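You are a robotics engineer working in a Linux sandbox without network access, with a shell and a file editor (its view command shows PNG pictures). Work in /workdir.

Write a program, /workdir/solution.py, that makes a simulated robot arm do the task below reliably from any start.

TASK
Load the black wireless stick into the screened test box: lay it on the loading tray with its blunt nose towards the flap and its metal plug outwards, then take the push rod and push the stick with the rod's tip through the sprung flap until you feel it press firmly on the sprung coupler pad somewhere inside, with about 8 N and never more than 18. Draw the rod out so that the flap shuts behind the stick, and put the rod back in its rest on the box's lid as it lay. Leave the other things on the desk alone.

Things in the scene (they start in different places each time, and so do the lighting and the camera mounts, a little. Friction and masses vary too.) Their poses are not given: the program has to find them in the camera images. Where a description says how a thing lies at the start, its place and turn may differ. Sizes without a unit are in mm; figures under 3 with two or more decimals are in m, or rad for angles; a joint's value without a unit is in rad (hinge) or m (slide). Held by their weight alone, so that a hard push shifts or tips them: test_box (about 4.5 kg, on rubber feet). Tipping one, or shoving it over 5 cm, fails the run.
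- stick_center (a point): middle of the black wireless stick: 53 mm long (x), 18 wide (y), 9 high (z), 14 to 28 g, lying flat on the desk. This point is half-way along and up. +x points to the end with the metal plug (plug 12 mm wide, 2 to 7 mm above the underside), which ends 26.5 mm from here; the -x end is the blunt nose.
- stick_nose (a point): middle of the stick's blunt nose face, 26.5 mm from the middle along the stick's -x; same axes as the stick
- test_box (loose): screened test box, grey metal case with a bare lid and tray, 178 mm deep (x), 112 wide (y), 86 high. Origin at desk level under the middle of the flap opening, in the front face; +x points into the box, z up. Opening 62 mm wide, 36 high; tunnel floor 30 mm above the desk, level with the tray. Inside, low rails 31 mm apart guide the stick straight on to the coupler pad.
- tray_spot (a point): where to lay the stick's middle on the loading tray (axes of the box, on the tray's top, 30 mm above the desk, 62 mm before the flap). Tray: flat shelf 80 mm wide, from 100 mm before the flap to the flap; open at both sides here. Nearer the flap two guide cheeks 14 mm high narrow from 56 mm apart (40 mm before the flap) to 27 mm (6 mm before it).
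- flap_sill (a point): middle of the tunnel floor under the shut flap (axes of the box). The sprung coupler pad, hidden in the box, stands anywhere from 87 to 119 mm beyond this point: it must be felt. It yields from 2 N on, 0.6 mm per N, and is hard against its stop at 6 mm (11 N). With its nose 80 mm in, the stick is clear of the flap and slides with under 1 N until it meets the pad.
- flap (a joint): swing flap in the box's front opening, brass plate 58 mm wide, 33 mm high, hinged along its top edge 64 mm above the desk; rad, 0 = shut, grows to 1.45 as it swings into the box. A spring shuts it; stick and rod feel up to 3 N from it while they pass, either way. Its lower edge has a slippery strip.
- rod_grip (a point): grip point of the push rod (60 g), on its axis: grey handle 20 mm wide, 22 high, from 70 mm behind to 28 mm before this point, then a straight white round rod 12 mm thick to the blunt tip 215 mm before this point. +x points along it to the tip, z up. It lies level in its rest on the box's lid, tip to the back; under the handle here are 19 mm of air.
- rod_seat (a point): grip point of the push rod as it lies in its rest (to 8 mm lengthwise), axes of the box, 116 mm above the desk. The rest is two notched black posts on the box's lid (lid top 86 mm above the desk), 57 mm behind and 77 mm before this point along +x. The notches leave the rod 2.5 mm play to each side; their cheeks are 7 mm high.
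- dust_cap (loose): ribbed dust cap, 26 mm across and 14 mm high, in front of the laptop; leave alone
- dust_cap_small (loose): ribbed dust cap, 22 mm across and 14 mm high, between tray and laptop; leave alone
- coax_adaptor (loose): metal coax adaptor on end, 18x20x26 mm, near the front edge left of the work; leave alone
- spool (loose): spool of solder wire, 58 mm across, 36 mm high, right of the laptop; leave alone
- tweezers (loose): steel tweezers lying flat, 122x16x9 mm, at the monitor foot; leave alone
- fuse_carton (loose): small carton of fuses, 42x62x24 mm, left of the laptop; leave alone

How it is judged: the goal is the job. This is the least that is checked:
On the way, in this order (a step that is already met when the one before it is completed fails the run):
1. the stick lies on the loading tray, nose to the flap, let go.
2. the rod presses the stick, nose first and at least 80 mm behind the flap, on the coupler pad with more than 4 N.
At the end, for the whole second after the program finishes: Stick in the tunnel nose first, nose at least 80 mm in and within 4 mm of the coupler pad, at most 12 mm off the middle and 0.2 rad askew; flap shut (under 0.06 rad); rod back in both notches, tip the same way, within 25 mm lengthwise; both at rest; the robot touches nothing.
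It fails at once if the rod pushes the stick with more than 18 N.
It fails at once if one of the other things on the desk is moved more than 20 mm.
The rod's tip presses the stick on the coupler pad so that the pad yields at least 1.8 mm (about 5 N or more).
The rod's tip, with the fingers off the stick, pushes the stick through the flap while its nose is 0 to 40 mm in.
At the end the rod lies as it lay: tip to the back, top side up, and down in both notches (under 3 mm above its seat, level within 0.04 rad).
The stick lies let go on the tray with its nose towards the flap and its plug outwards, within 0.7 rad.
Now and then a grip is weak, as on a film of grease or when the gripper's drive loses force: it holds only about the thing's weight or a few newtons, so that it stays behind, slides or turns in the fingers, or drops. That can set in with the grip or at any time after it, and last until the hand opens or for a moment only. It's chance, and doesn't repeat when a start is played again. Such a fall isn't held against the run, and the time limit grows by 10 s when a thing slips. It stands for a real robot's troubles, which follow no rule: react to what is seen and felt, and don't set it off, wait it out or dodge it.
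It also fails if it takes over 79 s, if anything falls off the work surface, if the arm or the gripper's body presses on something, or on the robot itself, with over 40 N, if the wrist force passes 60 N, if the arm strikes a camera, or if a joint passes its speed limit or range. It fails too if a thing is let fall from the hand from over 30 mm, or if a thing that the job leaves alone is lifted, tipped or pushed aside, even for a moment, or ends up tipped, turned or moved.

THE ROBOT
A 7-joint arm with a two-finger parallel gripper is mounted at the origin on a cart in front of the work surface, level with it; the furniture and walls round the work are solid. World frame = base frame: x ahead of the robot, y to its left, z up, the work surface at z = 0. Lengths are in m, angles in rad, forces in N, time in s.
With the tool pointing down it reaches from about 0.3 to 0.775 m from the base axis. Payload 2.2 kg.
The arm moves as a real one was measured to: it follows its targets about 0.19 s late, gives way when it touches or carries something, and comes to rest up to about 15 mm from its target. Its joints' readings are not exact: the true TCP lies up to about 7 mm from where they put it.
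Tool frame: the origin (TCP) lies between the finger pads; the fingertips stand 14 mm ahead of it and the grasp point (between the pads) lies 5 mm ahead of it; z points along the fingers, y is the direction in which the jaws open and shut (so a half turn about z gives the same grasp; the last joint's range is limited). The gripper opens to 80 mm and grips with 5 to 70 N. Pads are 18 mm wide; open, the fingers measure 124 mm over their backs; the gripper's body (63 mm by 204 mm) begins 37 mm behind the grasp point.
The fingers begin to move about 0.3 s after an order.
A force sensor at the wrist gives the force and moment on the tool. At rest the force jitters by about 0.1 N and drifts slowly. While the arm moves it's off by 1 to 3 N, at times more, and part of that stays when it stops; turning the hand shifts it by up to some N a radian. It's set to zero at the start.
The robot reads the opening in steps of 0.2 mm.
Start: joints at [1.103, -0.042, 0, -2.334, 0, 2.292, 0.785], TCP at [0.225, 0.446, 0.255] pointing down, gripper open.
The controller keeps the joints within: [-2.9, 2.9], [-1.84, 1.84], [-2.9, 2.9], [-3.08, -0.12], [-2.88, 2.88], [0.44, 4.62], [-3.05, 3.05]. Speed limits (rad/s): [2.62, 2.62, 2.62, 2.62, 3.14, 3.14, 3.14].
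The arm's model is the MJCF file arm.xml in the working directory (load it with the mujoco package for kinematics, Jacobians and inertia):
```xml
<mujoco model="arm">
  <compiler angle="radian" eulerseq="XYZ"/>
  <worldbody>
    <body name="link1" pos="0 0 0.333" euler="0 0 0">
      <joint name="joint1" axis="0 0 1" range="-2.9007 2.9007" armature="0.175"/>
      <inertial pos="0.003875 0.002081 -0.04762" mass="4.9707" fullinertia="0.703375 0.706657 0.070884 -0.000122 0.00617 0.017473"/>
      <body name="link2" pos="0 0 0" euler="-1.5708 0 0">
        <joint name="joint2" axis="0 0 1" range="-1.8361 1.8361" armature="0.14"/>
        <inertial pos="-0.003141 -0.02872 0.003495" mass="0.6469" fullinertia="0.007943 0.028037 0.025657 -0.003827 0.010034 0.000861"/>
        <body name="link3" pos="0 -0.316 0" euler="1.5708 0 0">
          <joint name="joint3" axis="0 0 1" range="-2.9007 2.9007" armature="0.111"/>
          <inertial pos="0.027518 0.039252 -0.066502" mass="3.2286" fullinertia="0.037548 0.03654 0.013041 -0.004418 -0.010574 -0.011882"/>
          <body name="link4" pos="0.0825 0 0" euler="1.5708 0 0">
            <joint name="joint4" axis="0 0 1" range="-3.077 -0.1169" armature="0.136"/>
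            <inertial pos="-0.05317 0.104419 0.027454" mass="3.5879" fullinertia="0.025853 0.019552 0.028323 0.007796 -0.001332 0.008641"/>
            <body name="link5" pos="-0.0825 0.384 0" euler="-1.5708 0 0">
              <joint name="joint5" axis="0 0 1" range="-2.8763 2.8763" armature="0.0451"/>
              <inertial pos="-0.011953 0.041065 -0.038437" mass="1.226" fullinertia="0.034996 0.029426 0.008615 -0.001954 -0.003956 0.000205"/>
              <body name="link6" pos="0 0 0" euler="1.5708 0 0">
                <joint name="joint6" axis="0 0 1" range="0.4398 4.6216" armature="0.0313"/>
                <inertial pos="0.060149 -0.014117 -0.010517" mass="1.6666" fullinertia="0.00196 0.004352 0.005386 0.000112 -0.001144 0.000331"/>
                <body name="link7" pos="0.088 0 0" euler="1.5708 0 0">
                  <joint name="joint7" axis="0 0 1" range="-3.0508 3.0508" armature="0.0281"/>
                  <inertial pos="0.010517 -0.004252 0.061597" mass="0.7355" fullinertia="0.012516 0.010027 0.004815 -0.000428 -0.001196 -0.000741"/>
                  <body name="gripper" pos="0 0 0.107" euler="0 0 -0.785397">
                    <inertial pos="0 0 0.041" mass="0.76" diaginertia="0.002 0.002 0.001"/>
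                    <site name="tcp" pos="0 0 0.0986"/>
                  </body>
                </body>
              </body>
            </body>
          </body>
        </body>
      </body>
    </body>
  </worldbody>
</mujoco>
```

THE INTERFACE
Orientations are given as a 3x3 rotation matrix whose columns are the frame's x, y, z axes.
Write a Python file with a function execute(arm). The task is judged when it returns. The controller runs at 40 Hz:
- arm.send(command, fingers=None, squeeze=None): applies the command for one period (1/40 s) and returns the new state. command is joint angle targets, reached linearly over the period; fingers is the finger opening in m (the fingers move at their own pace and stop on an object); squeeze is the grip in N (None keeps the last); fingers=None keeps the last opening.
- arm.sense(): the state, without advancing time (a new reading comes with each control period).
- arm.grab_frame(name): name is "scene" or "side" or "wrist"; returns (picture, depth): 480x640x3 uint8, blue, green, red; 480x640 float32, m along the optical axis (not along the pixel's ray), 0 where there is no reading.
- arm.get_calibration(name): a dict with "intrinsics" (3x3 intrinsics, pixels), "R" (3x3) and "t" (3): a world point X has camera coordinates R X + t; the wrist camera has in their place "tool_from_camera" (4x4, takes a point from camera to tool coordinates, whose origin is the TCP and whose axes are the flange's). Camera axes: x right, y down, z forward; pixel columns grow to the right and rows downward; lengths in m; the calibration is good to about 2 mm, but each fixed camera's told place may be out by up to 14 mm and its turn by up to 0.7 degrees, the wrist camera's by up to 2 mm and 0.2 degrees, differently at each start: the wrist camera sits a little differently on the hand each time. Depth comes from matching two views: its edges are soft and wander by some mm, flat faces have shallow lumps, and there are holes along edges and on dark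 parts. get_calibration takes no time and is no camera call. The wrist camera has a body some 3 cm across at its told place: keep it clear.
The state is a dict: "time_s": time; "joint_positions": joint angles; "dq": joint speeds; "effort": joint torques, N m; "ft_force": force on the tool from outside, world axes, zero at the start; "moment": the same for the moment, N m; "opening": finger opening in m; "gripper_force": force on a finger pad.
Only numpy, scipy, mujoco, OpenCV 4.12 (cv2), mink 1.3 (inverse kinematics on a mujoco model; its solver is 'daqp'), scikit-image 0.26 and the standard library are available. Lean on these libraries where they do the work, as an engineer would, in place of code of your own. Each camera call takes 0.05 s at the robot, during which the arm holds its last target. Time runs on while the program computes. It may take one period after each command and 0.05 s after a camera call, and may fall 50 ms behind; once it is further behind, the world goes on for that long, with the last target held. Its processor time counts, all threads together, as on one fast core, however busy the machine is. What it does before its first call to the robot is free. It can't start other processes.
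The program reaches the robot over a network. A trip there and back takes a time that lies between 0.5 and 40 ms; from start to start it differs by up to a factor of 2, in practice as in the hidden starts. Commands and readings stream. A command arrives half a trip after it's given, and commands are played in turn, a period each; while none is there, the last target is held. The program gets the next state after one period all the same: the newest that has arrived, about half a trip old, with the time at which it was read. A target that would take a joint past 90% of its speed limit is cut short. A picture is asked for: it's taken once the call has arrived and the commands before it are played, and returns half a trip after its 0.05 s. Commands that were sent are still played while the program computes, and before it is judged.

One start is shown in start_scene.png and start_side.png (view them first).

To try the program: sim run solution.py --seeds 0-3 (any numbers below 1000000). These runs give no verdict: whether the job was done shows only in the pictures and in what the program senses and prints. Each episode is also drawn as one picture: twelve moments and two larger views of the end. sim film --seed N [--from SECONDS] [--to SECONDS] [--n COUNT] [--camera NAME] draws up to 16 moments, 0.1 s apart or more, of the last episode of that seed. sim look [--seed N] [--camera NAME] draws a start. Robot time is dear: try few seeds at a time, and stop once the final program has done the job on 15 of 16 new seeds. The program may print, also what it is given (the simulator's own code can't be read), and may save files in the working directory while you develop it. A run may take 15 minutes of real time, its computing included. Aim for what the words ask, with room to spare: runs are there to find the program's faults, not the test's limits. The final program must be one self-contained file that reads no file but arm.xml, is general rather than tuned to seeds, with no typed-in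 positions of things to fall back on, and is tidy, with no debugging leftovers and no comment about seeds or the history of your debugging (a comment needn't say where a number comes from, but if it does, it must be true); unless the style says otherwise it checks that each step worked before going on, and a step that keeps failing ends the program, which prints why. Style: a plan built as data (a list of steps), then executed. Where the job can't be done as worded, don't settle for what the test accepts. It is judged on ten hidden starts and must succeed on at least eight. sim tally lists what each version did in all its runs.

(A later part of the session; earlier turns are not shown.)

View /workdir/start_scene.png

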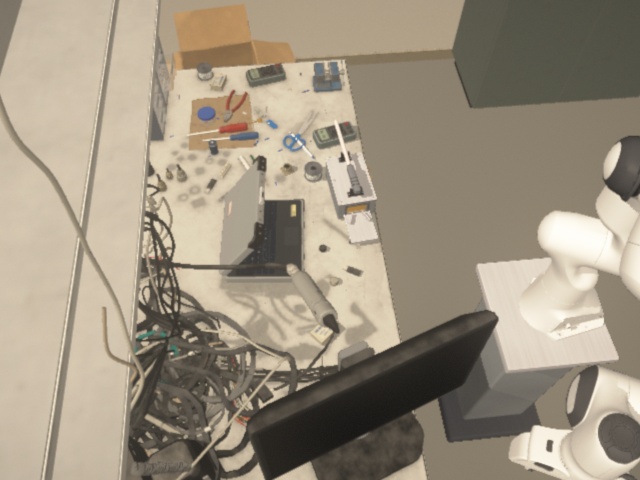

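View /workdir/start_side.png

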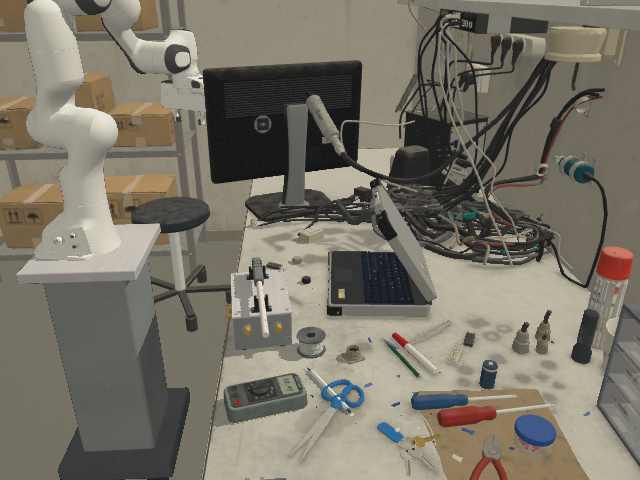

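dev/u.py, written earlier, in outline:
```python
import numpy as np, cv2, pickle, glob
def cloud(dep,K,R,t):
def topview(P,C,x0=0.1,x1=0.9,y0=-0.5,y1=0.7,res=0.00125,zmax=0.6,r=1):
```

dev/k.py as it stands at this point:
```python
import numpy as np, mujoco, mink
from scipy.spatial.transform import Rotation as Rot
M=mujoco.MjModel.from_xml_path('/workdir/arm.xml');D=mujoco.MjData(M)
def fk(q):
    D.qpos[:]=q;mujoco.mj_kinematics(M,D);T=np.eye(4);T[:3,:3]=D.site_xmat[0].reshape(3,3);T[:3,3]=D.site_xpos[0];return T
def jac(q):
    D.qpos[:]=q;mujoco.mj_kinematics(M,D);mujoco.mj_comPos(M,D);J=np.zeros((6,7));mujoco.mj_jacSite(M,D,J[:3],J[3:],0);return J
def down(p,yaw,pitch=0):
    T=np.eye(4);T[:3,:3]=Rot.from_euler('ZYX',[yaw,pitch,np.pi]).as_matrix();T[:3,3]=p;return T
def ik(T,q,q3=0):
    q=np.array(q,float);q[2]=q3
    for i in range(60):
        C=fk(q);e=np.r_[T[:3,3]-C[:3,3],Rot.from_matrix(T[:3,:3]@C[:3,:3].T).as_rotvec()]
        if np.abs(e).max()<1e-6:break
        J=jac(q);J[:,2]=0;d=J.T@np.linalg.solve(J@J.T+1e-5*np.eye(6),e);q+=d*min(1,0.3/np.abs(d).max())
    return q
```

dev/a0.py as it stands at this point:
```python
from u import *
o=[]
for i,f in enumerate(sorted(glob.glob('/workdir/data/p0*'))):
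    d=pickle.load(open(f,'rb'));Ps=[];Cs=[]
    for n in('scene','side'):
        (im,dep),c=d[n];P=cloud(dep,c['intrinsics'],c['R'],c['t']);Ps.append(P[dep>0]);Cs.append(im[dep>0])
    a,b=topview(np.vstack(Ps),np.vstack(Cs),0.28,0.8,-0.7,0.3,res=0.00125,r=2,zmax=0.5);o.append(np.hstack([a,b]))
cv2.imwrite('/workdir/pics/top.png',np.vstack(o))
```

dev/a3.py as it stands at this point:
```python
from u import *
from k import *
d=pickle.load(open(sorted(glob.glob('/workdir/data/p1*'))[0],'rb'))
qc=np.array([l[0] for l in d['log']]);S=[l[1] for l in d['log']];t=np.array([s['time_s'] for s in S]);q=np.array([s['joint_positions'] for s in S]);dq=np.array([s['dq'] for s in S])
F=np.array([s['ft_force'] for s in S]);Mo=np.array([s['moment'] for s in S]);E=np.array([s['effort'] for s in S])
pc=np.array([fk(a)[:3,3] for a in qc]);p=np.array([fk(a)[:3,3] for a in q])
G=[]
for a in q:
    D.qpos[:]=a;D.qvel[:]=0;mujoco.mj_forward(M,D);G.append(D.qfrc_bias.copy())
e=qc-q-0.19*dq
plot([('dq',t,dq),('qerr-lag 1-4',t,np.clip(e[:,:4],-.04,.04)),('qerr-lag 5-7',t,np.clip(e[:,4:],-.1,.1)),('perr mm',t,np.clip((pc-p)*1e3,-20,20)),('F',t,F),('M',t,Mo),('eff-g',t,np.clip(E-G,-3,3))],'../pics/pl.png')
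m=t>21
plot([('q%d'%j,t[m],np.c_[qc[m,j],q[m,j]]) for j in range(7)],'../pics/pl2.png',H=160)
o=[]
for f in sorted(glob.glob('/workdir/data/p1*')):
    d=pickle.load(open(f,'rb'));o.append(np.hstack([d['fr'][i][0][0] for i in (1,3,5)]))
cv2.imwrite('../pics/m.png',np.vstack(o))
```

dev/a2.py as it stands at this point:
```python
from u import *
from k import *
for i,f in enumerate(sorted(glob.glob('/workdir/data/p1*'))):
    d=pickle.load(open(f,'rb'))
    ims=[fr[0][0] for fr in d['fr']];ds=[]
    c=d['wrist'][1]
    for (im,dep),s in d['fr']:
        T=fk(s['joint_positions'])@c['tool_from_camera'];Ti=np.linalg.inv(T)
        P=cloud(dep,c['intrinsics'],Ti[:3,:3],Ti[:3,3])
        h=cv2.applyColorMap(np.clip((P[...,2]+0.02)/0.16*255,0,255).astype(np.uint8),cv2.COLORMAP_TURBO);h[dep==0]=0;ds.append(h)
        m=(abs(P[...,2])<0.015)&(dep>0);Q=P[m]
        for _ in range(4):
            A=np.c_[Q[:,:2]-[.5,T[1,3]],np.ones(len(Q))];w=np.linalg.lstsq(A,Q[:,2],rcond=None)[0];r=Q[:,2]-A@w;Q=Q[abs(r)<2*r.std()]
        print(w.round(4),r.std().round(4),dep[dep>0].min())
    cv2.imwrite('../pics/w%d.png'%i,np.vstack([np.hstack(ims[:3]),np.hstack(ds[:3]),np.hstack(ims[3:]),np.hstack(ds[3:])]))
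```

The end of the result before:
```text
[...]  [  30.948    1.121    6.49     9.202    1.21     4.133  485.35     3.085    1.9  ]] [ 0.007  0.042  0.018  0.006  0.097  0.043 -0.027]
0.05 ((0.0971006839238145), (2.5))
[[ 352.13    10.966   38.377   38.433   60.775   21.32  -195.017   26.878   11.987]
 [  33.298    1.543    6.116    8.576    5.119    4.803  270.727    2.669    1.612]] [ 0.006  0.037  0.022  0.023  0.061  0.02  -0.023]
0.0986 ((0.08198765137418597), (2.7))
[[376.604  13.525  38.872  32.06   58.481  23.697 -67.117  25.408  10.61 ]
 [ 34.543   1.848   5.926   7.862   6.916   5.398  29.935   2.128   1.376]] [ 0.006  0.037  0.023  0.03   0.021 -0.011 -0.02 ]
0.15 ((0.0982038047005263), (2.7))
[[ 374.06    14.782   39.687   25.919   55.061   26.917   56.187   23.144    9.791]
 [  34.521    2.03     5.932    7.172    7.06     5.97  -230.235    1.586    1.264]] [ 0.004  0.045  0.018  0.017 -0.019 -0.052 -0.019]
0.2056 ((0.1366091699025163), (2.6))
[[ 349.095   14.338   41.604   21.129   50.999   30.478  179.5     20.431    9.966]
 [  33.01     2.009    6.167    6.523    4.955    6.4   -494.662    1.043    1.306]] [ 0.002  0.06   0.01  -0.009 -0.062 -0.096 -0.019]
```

```bash
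cd /workdir; time (for s in $(seq 16 47); do sim look --seed $s --camera scene >/dev/null; done); cat > dev/a6.py <<'E'
from u import *
d=pickle.load(open(sorted(glob.glob('/workdir/data/p0*'))[0],'rb'));(ref,_),c=d['scene']
K,R,t=c['intrinsics'],c['R'],c['t'];H0=K@np.c_[R[:,0],R[:,1],t]
res=0.0016;A=np.array([[0,-res,0.68],[-res,0,0.2],[0,0,1]])
sift=cv2.SIFT_create();mask=np.zeros((480,640),np.uint8);mask[55:400,165:320]=255
k0,d0=sift.detectAndCompute(ref,mask);L=[]
for s in range(4,48):
    im=cv2.imread('../pics/look_%d.png'%s);k,dd=sift.detectAndCompute(im,None)
    m=[a for a,b in cv2.BFMatcher().knnMatch(d0,dd,2) if a.distance<.75*b.distance]
    S,_=cv2.estimateAffinePartial2D(np.float32([k0[a.queryIdx].pt for a in m]),np.float32([k[a.trainIdx].pt for a in m]))
    o=cv2.warpPerspective(im,np.vstack([S,[0,0,1]])@H0@A,(400,180),flags=cv2.WARP_INVERSE_MAP|cv2.INTER_CUBIC)
    for y in (0.1,0,-0.1,-0.2,-.3):cv2.line(o,(int((0.2-y)/res),0),(int((0.2-y)/res),180),(0,0,255) if y==0 else (0,200,0))
    for x in (0.5,0.6):cv2.line(o,(0,int((0.68-x)/res)),(400,int((0.68-x)/res)),(0,200,0))
    cv2.putText(o,str(s),(0,170),0,.6,(0,255,255),2);L.append(o)
cv2.imwrite('../pics/m.png',np.vstack([np.hstack(L[i:i+4]) for i in range(0,44,4)]))
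E
cd dev; python a6.py
```

View /workdir/pics/m.png

```text

real	2m59.962s
user	0m1.541s
sys	0m0.523s
```

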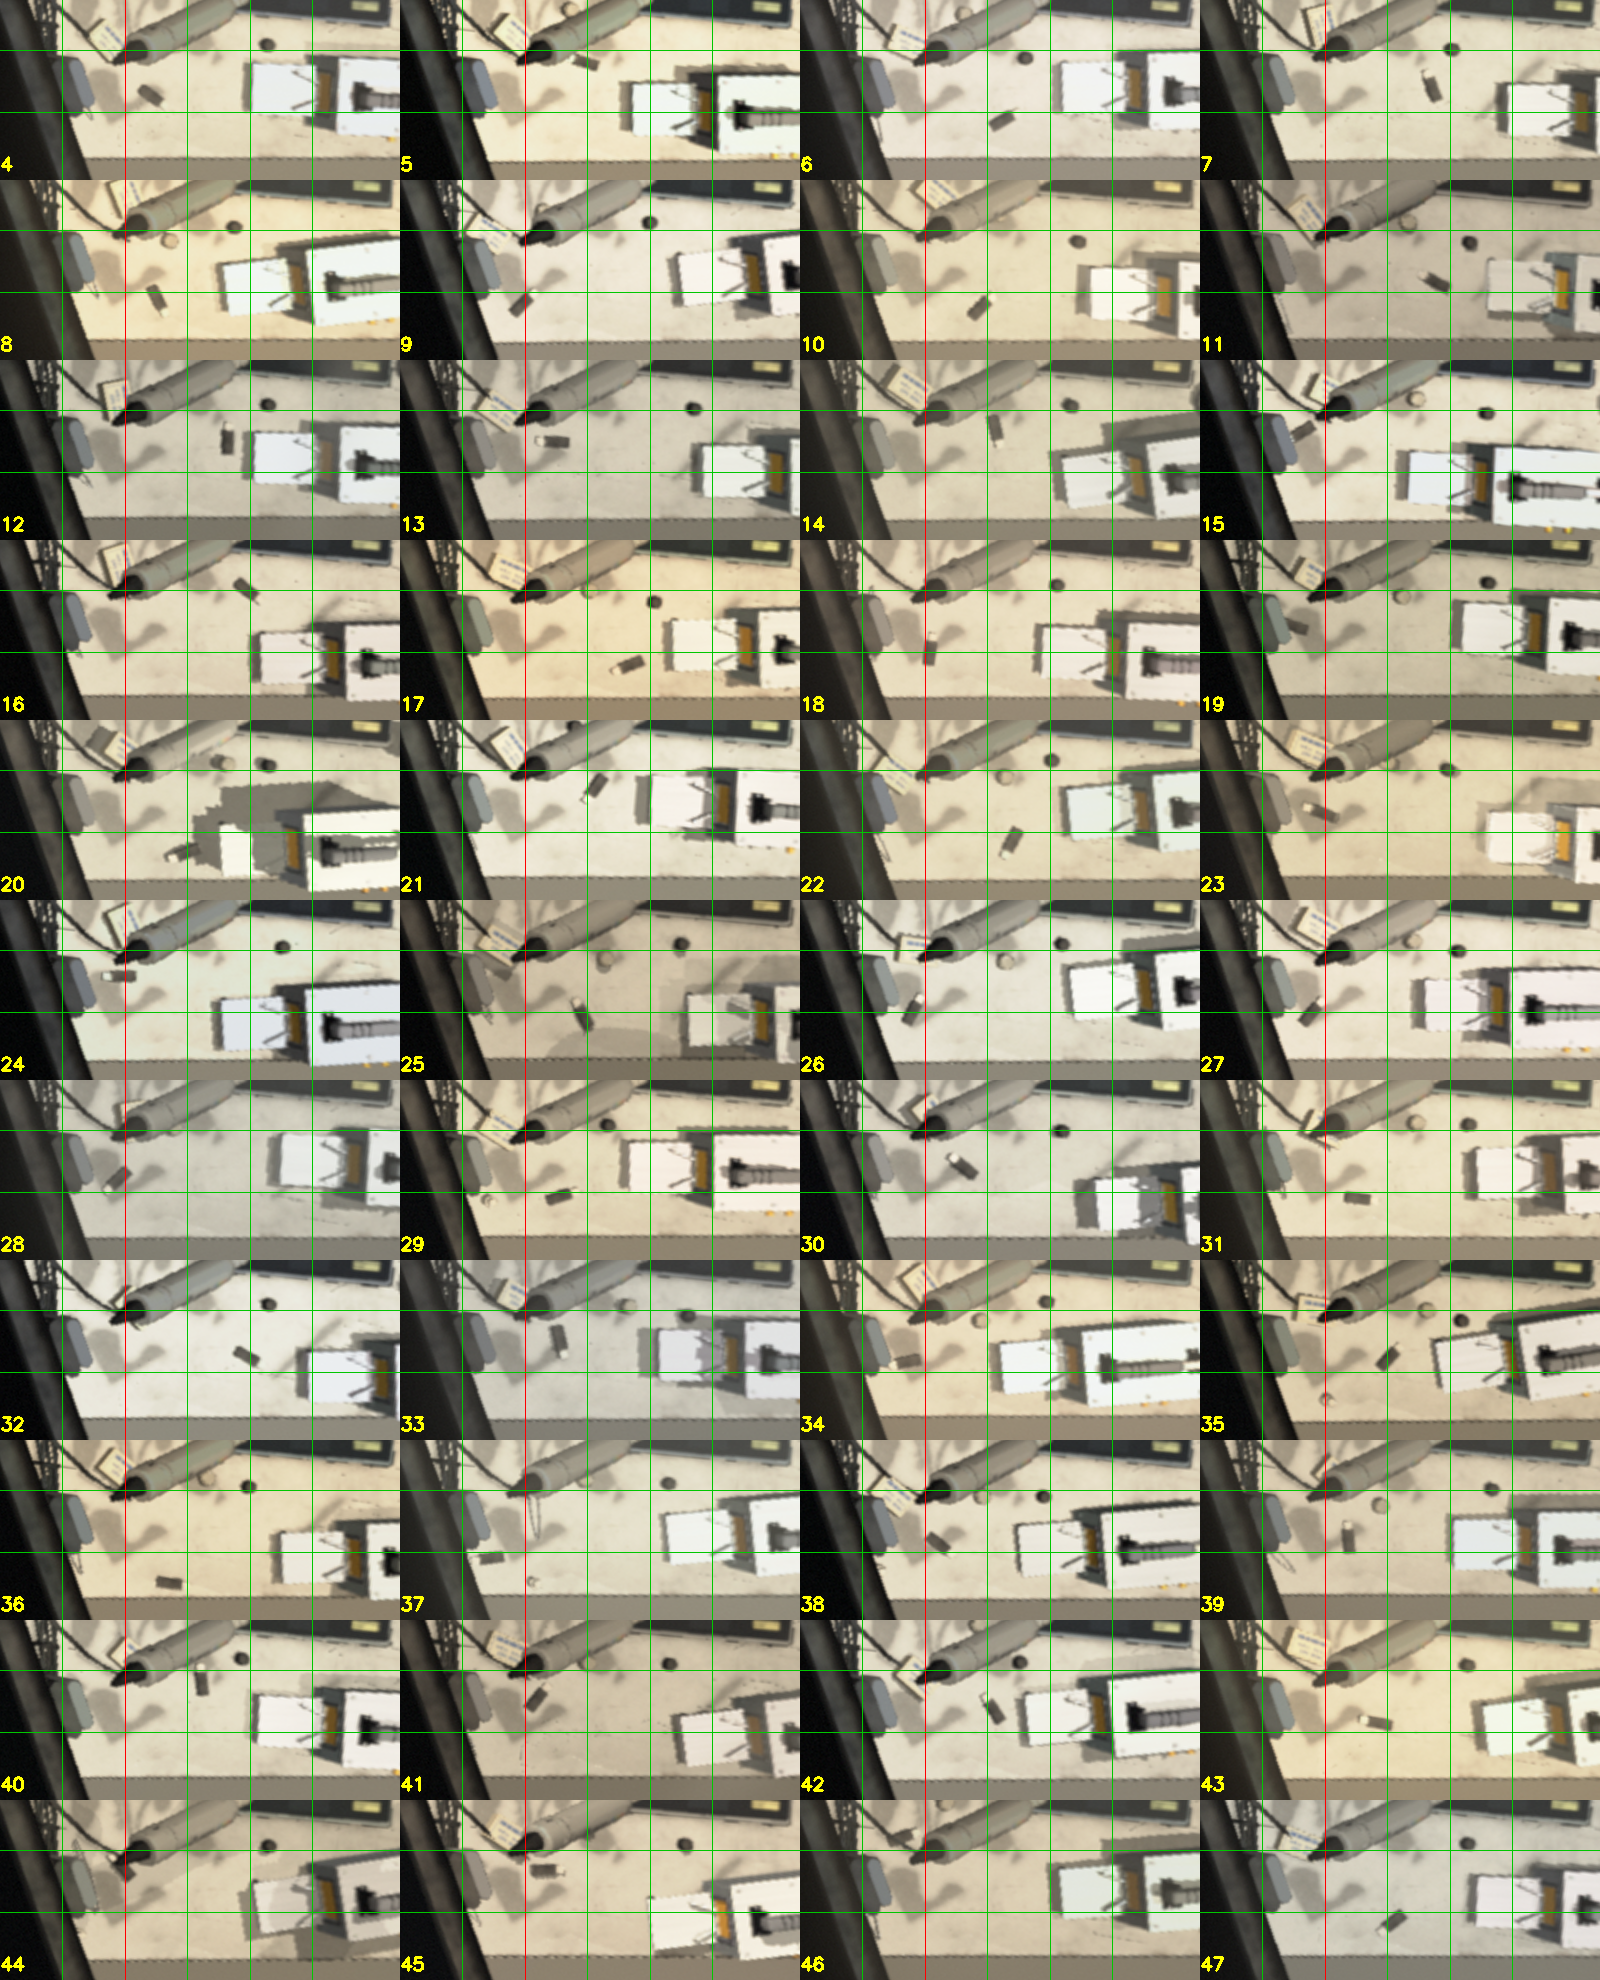

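```bash
cd /workdir/dev; cat > a7.py <<'E'
from u import *
from k import *
from scipy.optimize import least_squares
from skimage.measure import find_contours
np.set_printoptions(suppress=True,precision=4,linewidth=170)
def level(P,dep,c):
    Q=P[::4,::4][(abs(P[::4,::4,2])<0.015)&(dep[::4,::4]>0)];Q0=Q
    for tol in (0.006,0.003,0.002,0.0015,0.0015):
        A=np.c_[Q[:,:2]-c[:2],np.ones(len(Q))];w=np.linalg.lstsq(A,Q[:,2],rcond=None)[0]
        Q=Q0[abs(Q0[:,2]-np.c_[Q0[:,:2]-c[:2],np.ones(len(Q0))]@w)<tol]
    return w
def rim(P,dep,T,K,h):
    z=P[...,2];f=np.where(dep>0,(abs(z-h)<0.005)*1.0-(z<h-0.005),0).astype(np.float32);f=cv2.GaussianBlur(f,(0,0),1.5)
    ok=(cv2.dilate(f,np.ones((7,7)))>0.6)&(cv2.erode(f,np.ones((7,7)))<-0.6)
    c=np.vstack(find_contours(f,1e-3,mask=ok));r=np.c_[(c[:,1]-K[0,2])/K[0,0],(c[:,0]-K[1,2])/K[1,1],np.ones(len(c))]@T[:3,:3].T
    return (T[:3,3]+r*((h-T[2,3])/r[:,2])[:,None])[:,:2]
def loc(p,b):
    c,s=np.cos(b[2]),np.sin(b[2]);return (p-b[:2])@np.array([[c,-s],[s,c]])
def res(b,L,Tr):
    l=loc(L,b);t=loc(Tr,b)
    return np.r_[np.maximum(abs(l[:,0]-0.089)-0.089,abs(l[:,1])-0.056)-b[3],np.maximum(-t[:,0]-0.1,abs(t[:,1])-0.04)-b[3]]
out=[];viz=[]
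for f,b0 in zip(sorted(glob.glob('/workdir/data/p1*')),([0.5,-0.25,-1.62,0],[0.5,-0.33,-1.4,0])):
    d=pickle.load(open(f,'rb'));c=d['wrist'][1];K=c['intrinsics'];obs=[];row=[]
    for i,((im,dep),s) in enumerate(d['fr']):
        T=fk(s['joint_positions'])@c['tool_from_camera'];Ti=np.linalg.inv(T);P=cloud(dep,K,Ti[:3,:3],Ti[:3,3])
        w=level(P,dep,T[:3,3]);T[:3,:3]=Rot.from_rotvec([-w[1],w[0],0]).as_matrix()@T[:3,:3];T[2,3]-=w[2]
        Ti=np.linalg.inv(T);P=cloud(dep,K,Ti[:3,:3],Ti[:3,3]);b=None
        if i in(0,2,3,4):
            L=rim(P,dep,T,K,0.086);Tr=rim(P,dep,T,K,0.03);b=np.array(b0)
            for tol in(0.04,0.03,0.02,0.01,0.005,0.004):
                r=res(b,L,Tr);L1=L[abs(r[:len(L)])<tol];T1=Tr[(abs(r[len(L):])<tol)&(loc(Tr,b)[:,0]<-0.015)]
                b=least_squares(res,b,args=(L1,T1),loss='soft_l1',f_scale=0.001).x
            b0=b;l=loc(P.reshape(-1,3)[:,:2],b);z=P[...,2].ravel();v=dep.ravel()>0
            print(i,b,res(b,L1,T1).std().round(4),len(L1),len(T1),'lid',np.median(z[v&(abs(l[:,0]-.09)<.07)&(abs(abs(l[:,1])-.04)<.008)]).round(4),'tray',np.median(z[v&(abs(l[:,0]+.07)<.02)&(abs(l[:,1])<.03)]).round(4))
            o=np.zeros((300,900,3),np.uint8);px=lambda l:(np.c_[(l[:,0]+0.11)*2000,(0.075-l[:,1])*2000]).astype(int)
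            o2=o.copy();p=px(l);m=v&(z>0.02)&(z<0.135)&(p[:,0]>=0)&(p[:,0]<899)&(p[:,1]>=0)&(p[:,1]<299);I=np.where(m)[0];I=I[np.argsort(z[I])]
            col=cv2.applyColorMap(np.clip((z-0.08)/0.05*255,0,255).astype(np.uint8)[:,None],cv2.COLORMAP_TURBO)[:,0]
            for a in(0,1):
              for e in (0,1):o[p[I,1]+a,p[I,0]+e]=im.reshape(-1,3)[I];o2[p[I,1]+a,p[I,0]+e]=col[I]
            for X in(L1,T1):
                for a in px(loc(X,b)):cv2.circle(o,tuple(map(int,a)),0,(0,0,255))
            cv2.rectangle(o,(220,38),(576,262),(0,255,0));cv2.rectangle(o,(20,70),(220,230),(0,255,0))
            for x in range(-100,340,20):cv2.putText(o2,str(x),(220+2*x,10),0,.3,(255,255,255));cv2.line(o2,(220+2*x,0),(220+2*x,300),(90,90,90))
            if i in(2,3,4):viz.append(np.hstack([o,o2]))
        obs.append((s['joint_positions'],T,b))
    out.append((c,obs))
pickle.dump(out,open('../data/obs.pkl','wb'));cv2.imwrite('../pics/m.png',np.vstack(viz))
for c,obs in out:
    def r(x):
        X=np.eye(4);X[:3,:3]=Rot.from_rotvec(x[10:13]).as_matrix();X[:3,3]=x[7:10];o=[x[:7]/0.006,x[7:10]/0.0015,x[10:13]/0.002]
        for q,T,b in obs:
            C=fk(q+x[:7])@X@c['tool_from_camera']@np.linalg.inv(T)
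            o+=[C[2,:2]/0.0007,[((C@T)[2,3]-T[2,3])/0.0003]]
            if b is not None:o+=[((C@[b[0],b[1],0.05,1])[:2]-x[13:15])/0.0005,[(b[2]+C[1,0]-x[15])/0.003]]
        return np.concatenate(o)
    s=least_squares(r,np.r_[np.zeros(13),obs[0][2][:3]]);print(s.x,'\n',s.fun[13:].round(1))
E
python a7.py
```

View /workdir/pics/m.png

```text
0 [ 0.5119 -0.2653 -1.6419  0.0004] 0.0016 493 243 lid 0.0867 tray 0.0306
2 [ 0.5128 -0.2625 -1.6392  0.0004] 0.0014 518 343 lid 0.0867 tray 0.2373
3 [ 0.5133 -0.2643 -1.6397  0.0008] 0.0009 919 206 lid 0.1955 tray 0.0306
4 [ 0.5102 -0.2629 -1.6395  0.0009] 0.001 858 218 lid 0.0873 tray 0.0305
0 [ 0.5158 -0.3226 -1.4348 -0.0005] 0.0011 325 143 lid 0.086 tray 0.03
2 [ 0.5167 -0.3222 -1.435  -0.0004] 0.001 370 216 lid 0.0858 tray 0.0302
3 [ 0.5178 -0.3269 -1.4353 -0.0003] 0.0014 670 425 lid 0.086 tray 0.0303
4 [ 0.5193 -0.3278 -1.4337  0.    ] 0.0011 674 312 lid 0.0859 tray 0.0303
[ 0.      0.0034  0.0052  0.0044  0.0185 -0.0014 -0.0121  0.0004 -0.0011 -0.0001 -0.0022  0.0001 -0.0013  0.5141 -0.2609 -1.634 ] 
 [-0.3  0.3 -0.8 -0.8 -1.2  0.2 -0.4  0.2  0.4  0.1  0.   0.1 -0.1  2.6 -0.1  0.3 -0.7 -0.1  1.  -1.4 -0.   0.1 -0.5  0.1 -0.1  0.  -0.  -0.1  0.2  0.3]
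[ 0.     -0.0005  0.0101 -0.0082  0.0176  0.0072 -0.0143 -0.0018  0.0011 -0.0003 -0.0003  0.0003 -0.0016  0.5201 -0.3194 -1.4209] 
 [-0.8 -0.8 -0.4 -0.4  2.7  0.7 -0.3 -0.  -0.1  0.2 -0.3 -0.  -1.1  3.1 -0.5  0.4  0.2  0.1  1.4 -5.6 -0.4  0.2 -0.4  0.3  0.1 -0.2  0.1 -0.7 -0.2  0.2]
```

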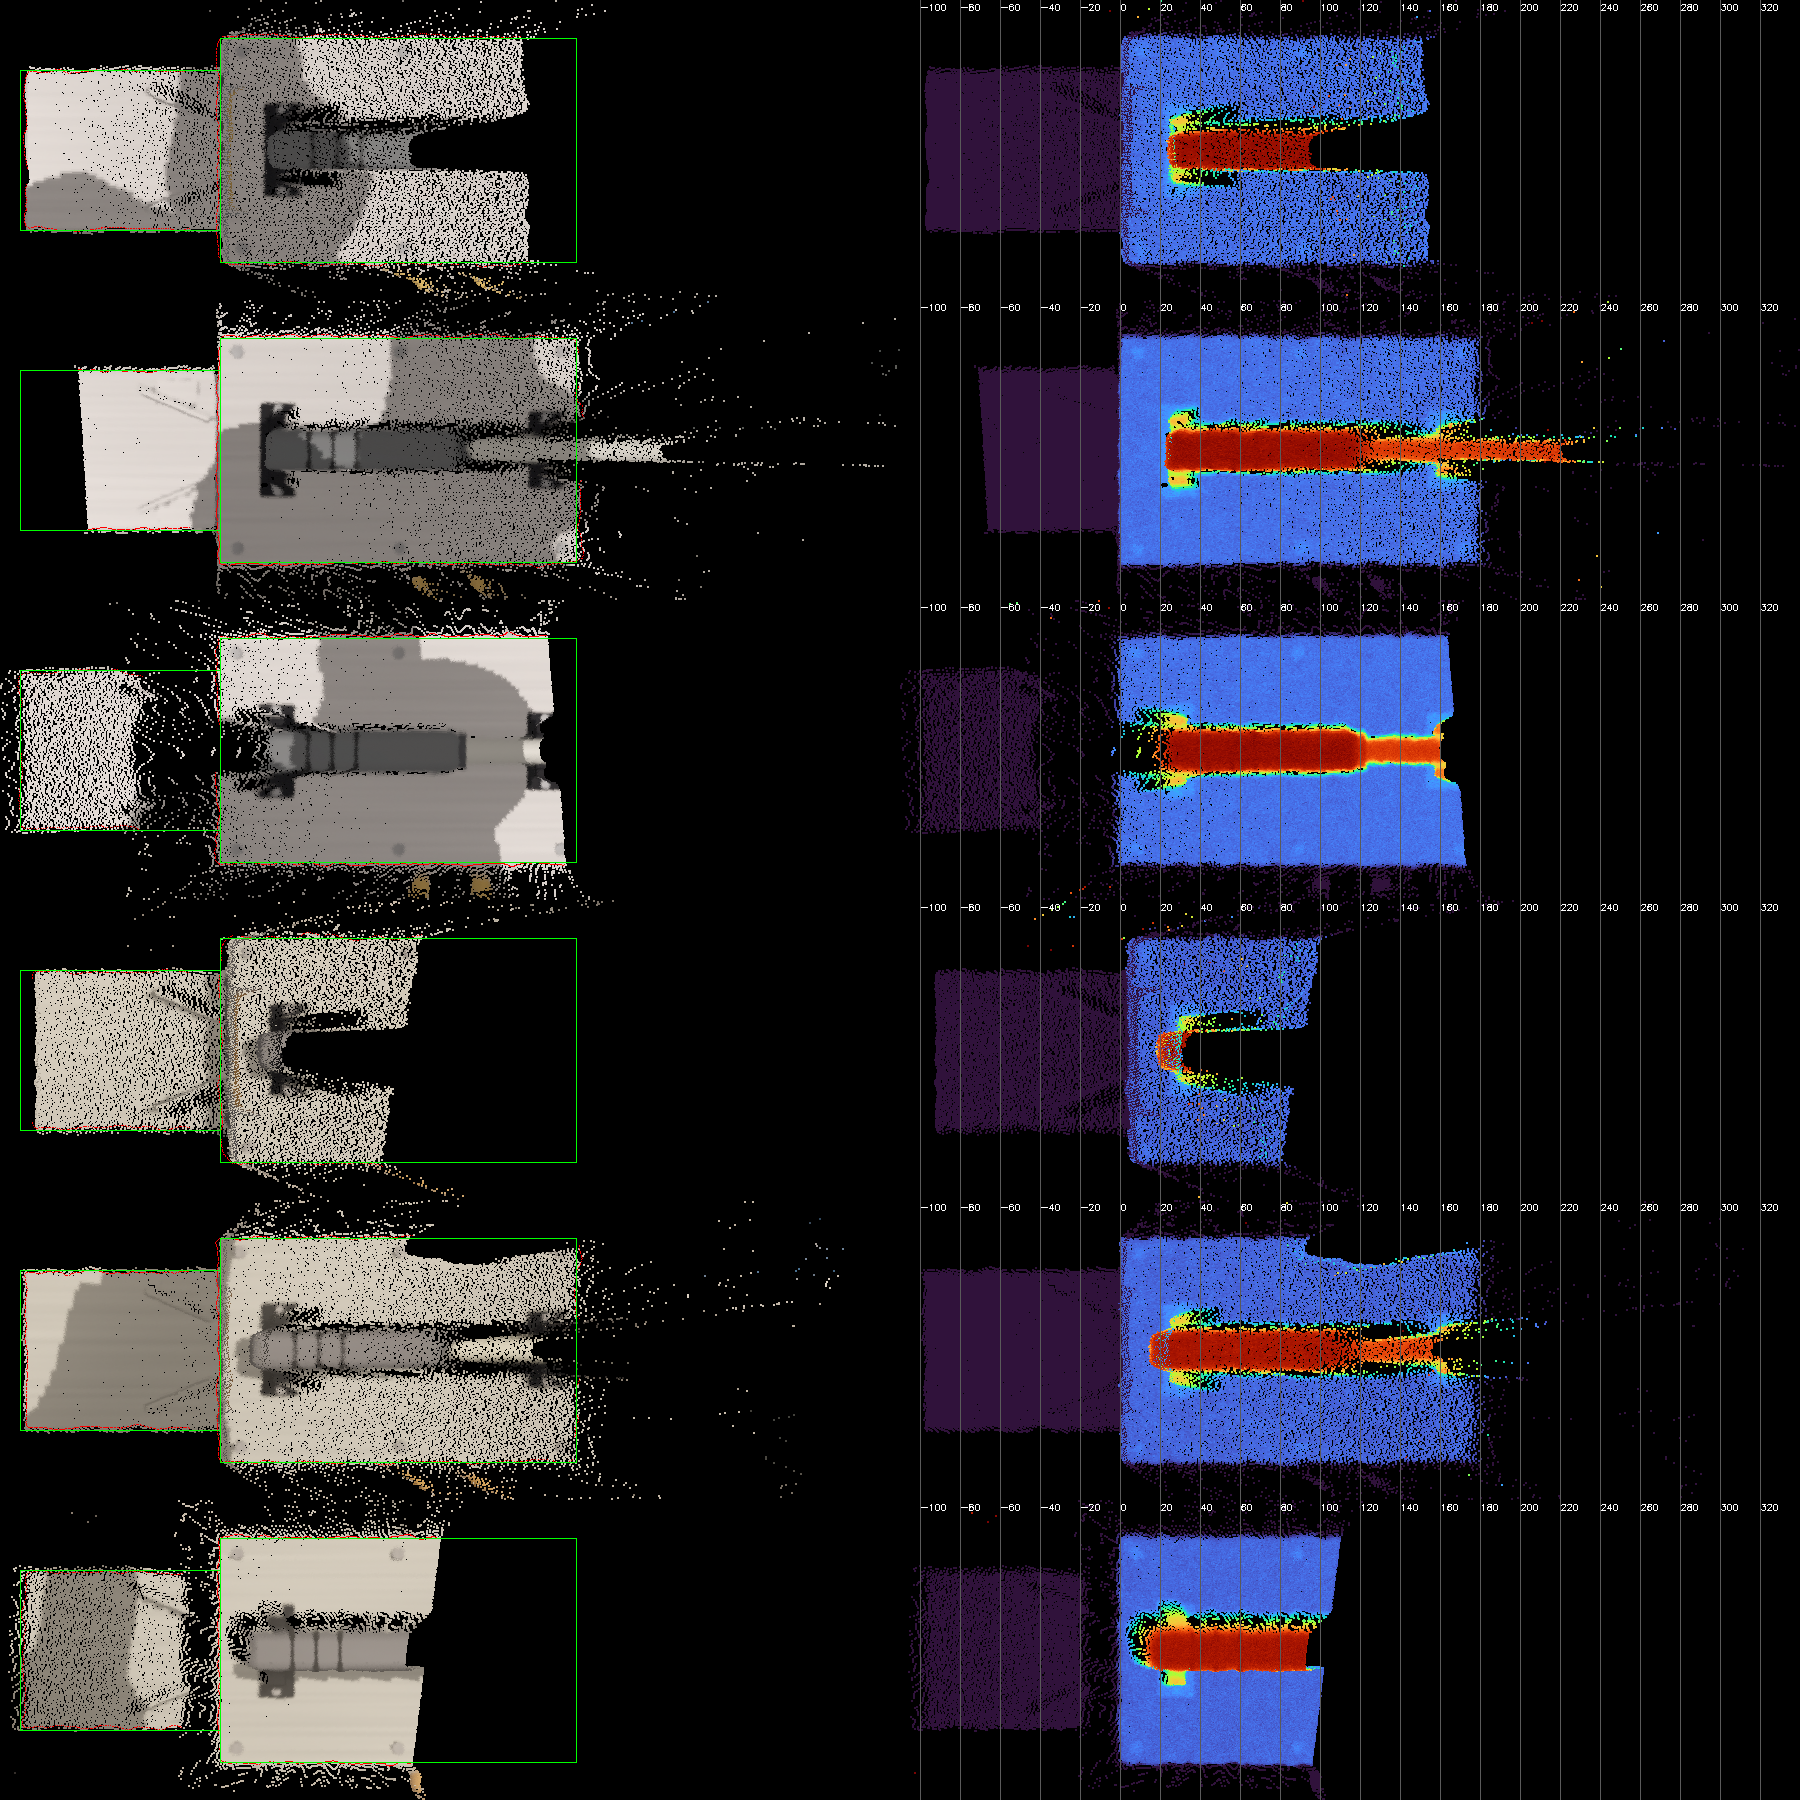

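```bash
cd /workdir/dev; cat > a8.py <<'E'
from u import *
np.set_printoptions(suppress=True,precision=2,linewidth=170)
viz=[]
for f in sorted(glob.glob('/workdir/data/p*')):
    d=pickle.load(open(f,'rb'));(im,dep),c=d['wrist'];Ti=np.linalg.inv(c['tool_from_camera']);P=cloud(dep,c['intrinsics'],Ti[:3,:3],Ti[:3,3])*1e3
    m=(dep>0)&(dep<0.14);Q=P[m];C=im[m]
    o=np.full((300,1500,3),255,np.uint8)
    for (a,b,ox,oy) in((1,2,400,200),(0,2,1000,200)):
        p=(np.c_[Q[:,a]*5+ox,Q[:,b]*5+oy]).astype(int);k=(p[:,0]>=0)&(p[:,0]<1500)&(p[:,1]>=0)&(p[:,1]<300);o[p[k,1],p[k,0]]=C[k]
        cv2.line(o,(ox,0),(ox,300),(0,0,255));cv2.line(o,(0,oy),(1500,oy),(0,0,255));cv2.line(o,(0,oy+70),(1500,oy+70),(0,200,0))
    viz.append(o);r=[]
    g=cv2.erode(m.astype(np.uint8),np.ones((5,5)))>0
    for s in(-1,1):
        k=g&(P[...,1]*s>30)&(P[...,1]*s<60)&(P[...,2]>-8)&(abs(P[...,0])<20);r.append(P[k].mean(0))
    k=(dep>0)&(np.arange(480)[:,None]>468)&(abs(P[...,1])<30)
    print(r,(r[0]+r[1])/2,P[k].mean(0))
cv2.imwrite('../pics/m.png',np.vstack(viz[:4]))
E
python a8.py
cat > sv.py <<'E'
from u import *
from k import *
import itertools
KX=np.diag([400,400,400,15,15,15.]);DX=np.diag([37,37,37,2,2,2.]);KQ=np.diag([40,30,50,25,35,25,10.]);DQ=np.diag([4,6,5,5,3,2,1.])
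FC=np.array([.65,.97,.5,.8,.8,.81,.35]);F0=np.array([0,-.43,0,-.44,0,-.27,0])
def KD(m,d):
    J=np.zeros((6,7));mujoco.mj_jacBody(m,d,J[:3],J[3:],8);return J.T@KX@J+KQ,J.T@DX@J+DQ
def run(kp,ki,lam,v0,comp,kd=0,fs=1,delay=50,DL=3,pl=False,emax=0.003):
    m=mujoco.MjModel.from_xml_path('/workdir/arm.xml');m.opt.timestep=0.001;m.opt.gravity[:]=0;m.dof_frictionloss[:]=FC*fs;m.dof_solimp[:,:2]=0.9999;m.dof_solref[:,0]=0.002;m.dof_damping[:]=[.15,.15,.15,.1,.05,.02,.03];d=mujoco.MjData(m)
    W=[([.5,-.05,.2,1.57,0],0),([.55,0,.1,.5,0],1.8),([.55,0,.1,.5,0],.8),([.55,0,.02,.5,0],1.2),([.55,0,.02,.5,0],.8),([.5,0.05,.04,1.5,.25],1.8),([.5,0.05,.04,1.5,.25],1),([.51,-.1,.04,1.5,.25],6),([.51,-.1,.04,1.5,.25],.5)]
    q=ik(down(W[0][0][:3],W[0][0][3]),[0,0,0,-2.3,0,2.3,0]);d.qpos[:]=q;ref=[q]*5;cm=[q]*6;I=np.zeros(7);log=[];qm=q.copy();ep=np.zeros(7)
    for (a,_),(b,T) in zip(W,W[1:]):
      for i in range(1,int(T*40)+1):
        u=i/int(T*40);x=np.array(a)+(np.array(b)-a)*(10*u**3-15*u**4+6*u**5);q=ik(down(x[:3],x[3],x[4]),q);ref.append(q)
        v=(ref[-1]-ref[-2])*40;acc=(ref[-1]-2*ref[-2]+ref[-3])*1600;e=ref[-1-DL]-qm
        D.qpos[:]=q;mujoco.mj_forward(M,D);K,Dm=KD(M,D);Ma=np.zeros(7);mujoco.mj_mulM(M,D,Ma,acc)
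        slow=1/(1+(np.abs(v).max()/0.15)**2)
        I+=slow*ki*K@np.clip(e,-emax,emax)/40
        tau=Dm@v+Ma+comp*FC*np.clip((v+lam*e)/v0,-1,1)+F0+I+kd*Dm@(e-ep)*40;ep=e
        cm.append(q+kp*e+np.linalg.solve(K,tau))
        for j in range(25):
            t=(len(cm)-2)*25+j+1-delay+25;k=min(t//25,len(cm)-2);c=cm[k]+(cm[k+1]-cm[k])*(t-25*k)/25
            if j%5==0:mujoco.mj_forward(m,d);K,Dm=KD(m,d)
            d.qfrc_applied[:]=K@(c-d.qpos)-Dm@d.qvel-F0+[.1,.15,-.05,-.1,.05,.1,0];mujoco.mj_step(m,d)
        qm=d.qpos.copy();A=fk(qm);B=fk(ref[-DL]);tip=[-.215,0,0,1]
        log.append(np.r_[(A-B)[:3,3],((A-B)@tip)[:3],qm-ref[-DL]]*1e3)
    log=np.array(log);t=np.arange(len(log))/40
    if pl:plot([('tcp',t,log[:,:3]),('tip',t,log[:,3:6]),('q',t,log[:,6:])],'../pics/pl.png')
    n=lambda s,c:np.abs(log[s,c]).max().round(1)
    return [n(slice(0,None),slice(0,3)),n(slice(85,100),slice(0,3)),n(slice(152,180),slice(0,3)),n(slice(275,295),slice(3,6)),n(slice(300,None),slice(3,6))]
if __name__=='__main__':
  for p in [(0,1,4,.004,.9,0),(.5,1.5,4,.004,.9,0),(1,2,4,.004,.9,0.5),(1,3,4,.004,.8,0.5),(1,3,8,.004,.8,0.5),(1,3,4,.01,.9,0.5),(2,4,4,.004,.8,1),(2,4,4,.01,.8,1),(1,3,10,.01,.8,0.5),(1,5,4,.004,.7,0.5)]:
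    print(p,*[np.array(run(*p,fs=fs,delay=dl)) for fs,dl in((1,75),(0.8,90),(1.25,65))])
E
time python sv.py
```

View /workdir/pics/m.png

```text
[array([  3.1 , -44.52,  -2.29]), array([ 3.48, 43.88, -2.86])] [ 3.29 -0.32 -2.57] [ 17.22   0.04 -39.79]
[array([  3.75, -43.51,  -2.59]), array([ 4.03, 45.72, -2.8 ])] [ 3.89  1.1  -2.69] [ 17.83   0.06 -40.19]
[array([  2.01, -44.41,  -1.51]), array([ 2.34, 46.32, -1.94])] [ 2.18  0.96 -1.72] [ 15.71  -0.01 -38.8 ]
[array([  2.3 , -43.13,  -2.26]), array([ 2.92, 46.48, -2.23])] [ 2.61  1.68 -2.25] [ 16.36   0.07 -39.23]
[array([  2.3 , -43.13,  -2.26]), array([ 2.92, 46.48, -2.23])] [ 2.61  1.68 -2.25] [ 16.36   0.07 -39.23]
[array([  3.13, -44.52,  -2.22]), array([ 3.48, 43.81, -3.02])] [ 3.31 -0.36 -2.62] [ 17.23   0.06 -39.8 ]
(0, 1, 4, 0.004, 0.9, 0) [1.2 0.4 0.3 0.2 1. ] [1.2 0.2 1.2 0.2 0.6] [3.6 1.6 0.4 3.9 3.5]
(0.5, 1.5, 4, 0.004, 0.9, 0) [0.9 0.3 0.1 0.2 0.8] [1.2 0.4 0.7 0.3 0.5] [2.8 0.9 0.4 2.2 2.3]
(1, 2, 4, 0.004, 0.9, 0.5) [0.8 0.2 0.  0.2 0.6] [1.  0.3 0.5 0.2 0.6] [2.  0.7 0.3 1.3 1.5]
(1, 3, 4, 0.004, 0.8, 0.5) [1.3 0.3 0.1 0.4 1.1] [1.7 0.3 0.2 0.3 0.5] [2.7 0.6 0.3 2.2 1.9]
(1, 3, 8, 0.004, 0.8, 0.5) [1.3 0.3 0.1 0.3 1. ] [1.4 0.2 0.3 0.2 0.4] [2.7 0.6 0.3 1.9 1.9]
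(1, 3, 4, 0.01, 0.9, 0.5) [1.2 0.3 0.2 0.2 1.2] [1.8 0.4 0.2 0.4 1.1] [2.1 0.8 0.3 1.2 1.9]
(2, 4, 4, 0.004, 0.8, 1) [1.3625e+03 1.0000e-01 3.9000e+00 5.1190e+02 1.4969e+03] [1389.1    3.4  299.5 1294.9 1519.5] [2.1 0.4 0.3 1.  1.9]
(2, 4, 4, 0.01, 0.8, 1) [6.317e+02 4.000e-01 1.200e+00 2.300e+00 8.187e+02] [1.4081e+03 1.0000e+00 2.2130e+02 1.2245e+03 1.4116e+03] [1.9 0.6 0.5 0.9 2.4]
(1, 3, 10, 0.01, 0.8, 0.5) [1.3 0.3 0.2 0.3 1.1] [1.6 0.2 0.2 0.1 0.5] [2.6 0.6 0.3 2.2 2. ]
(1, 5, 4, 0.004, 0.7, 0.5) [2.  0.3 0.2 0.4 1.5] [1.5 0.1 0.3 0.2 0.6] [3.5 0.4 0.3 2.8 2.2]

real	0m19.812s
user	0m20.206s
sys	0m0.165s
```

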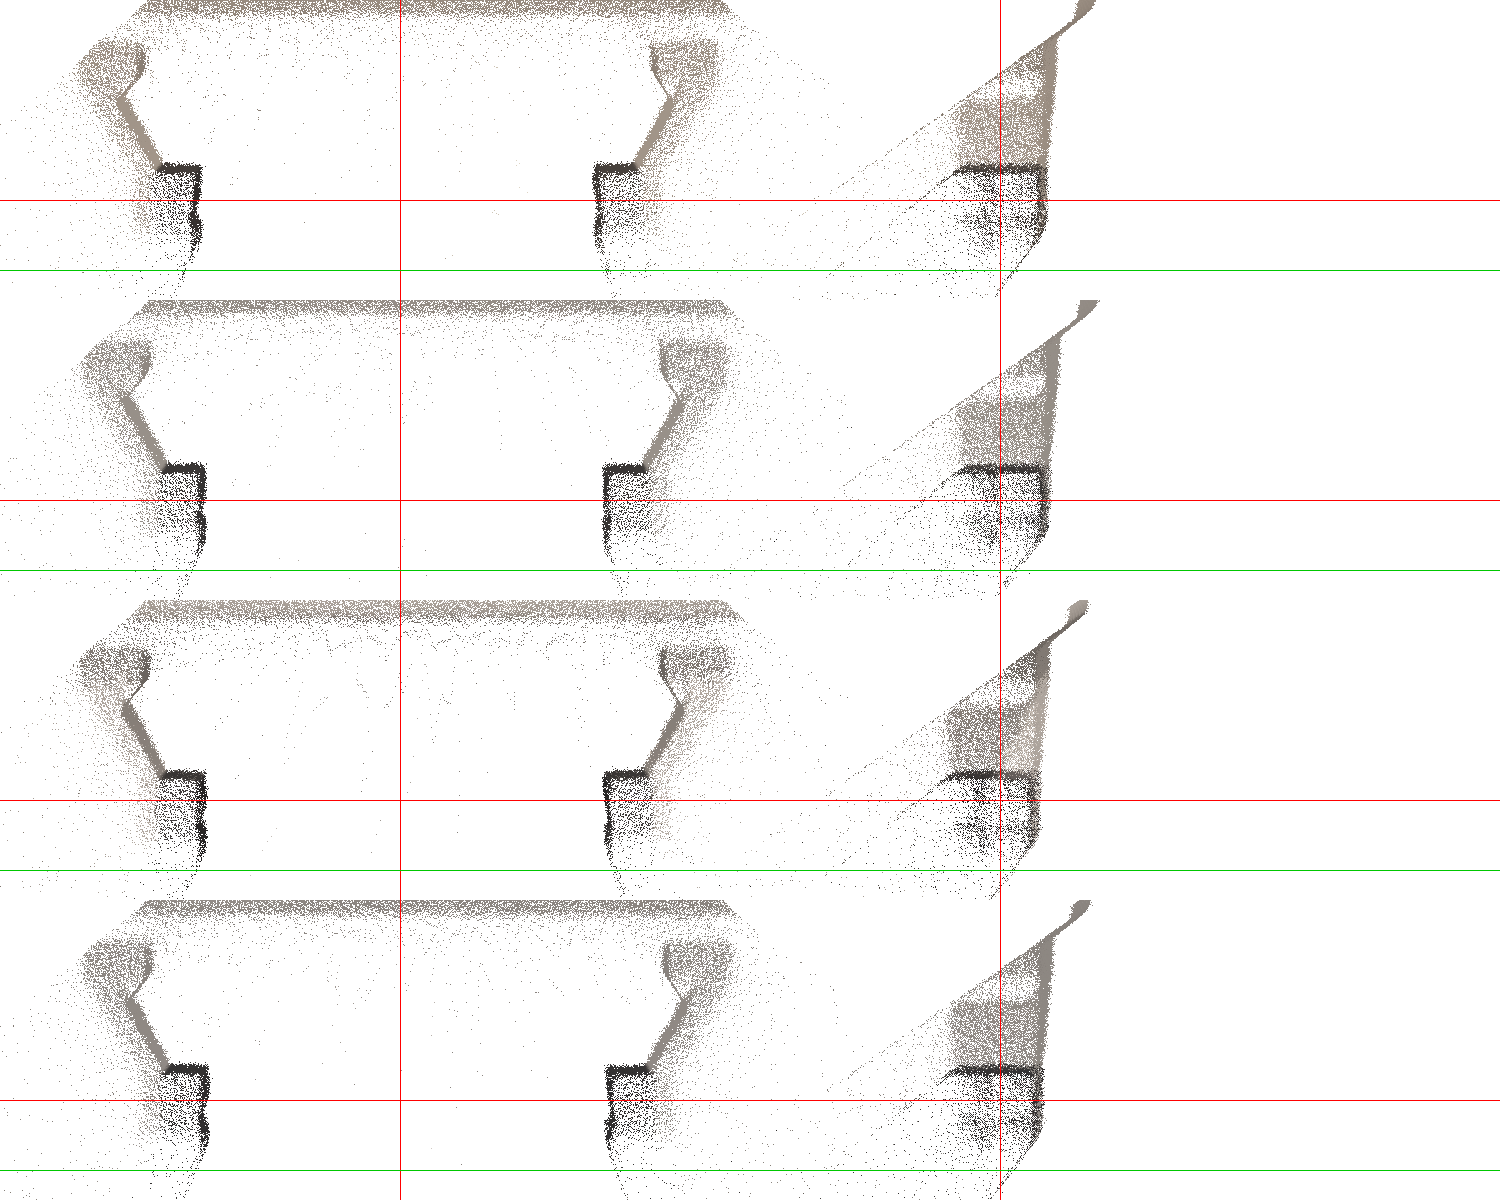

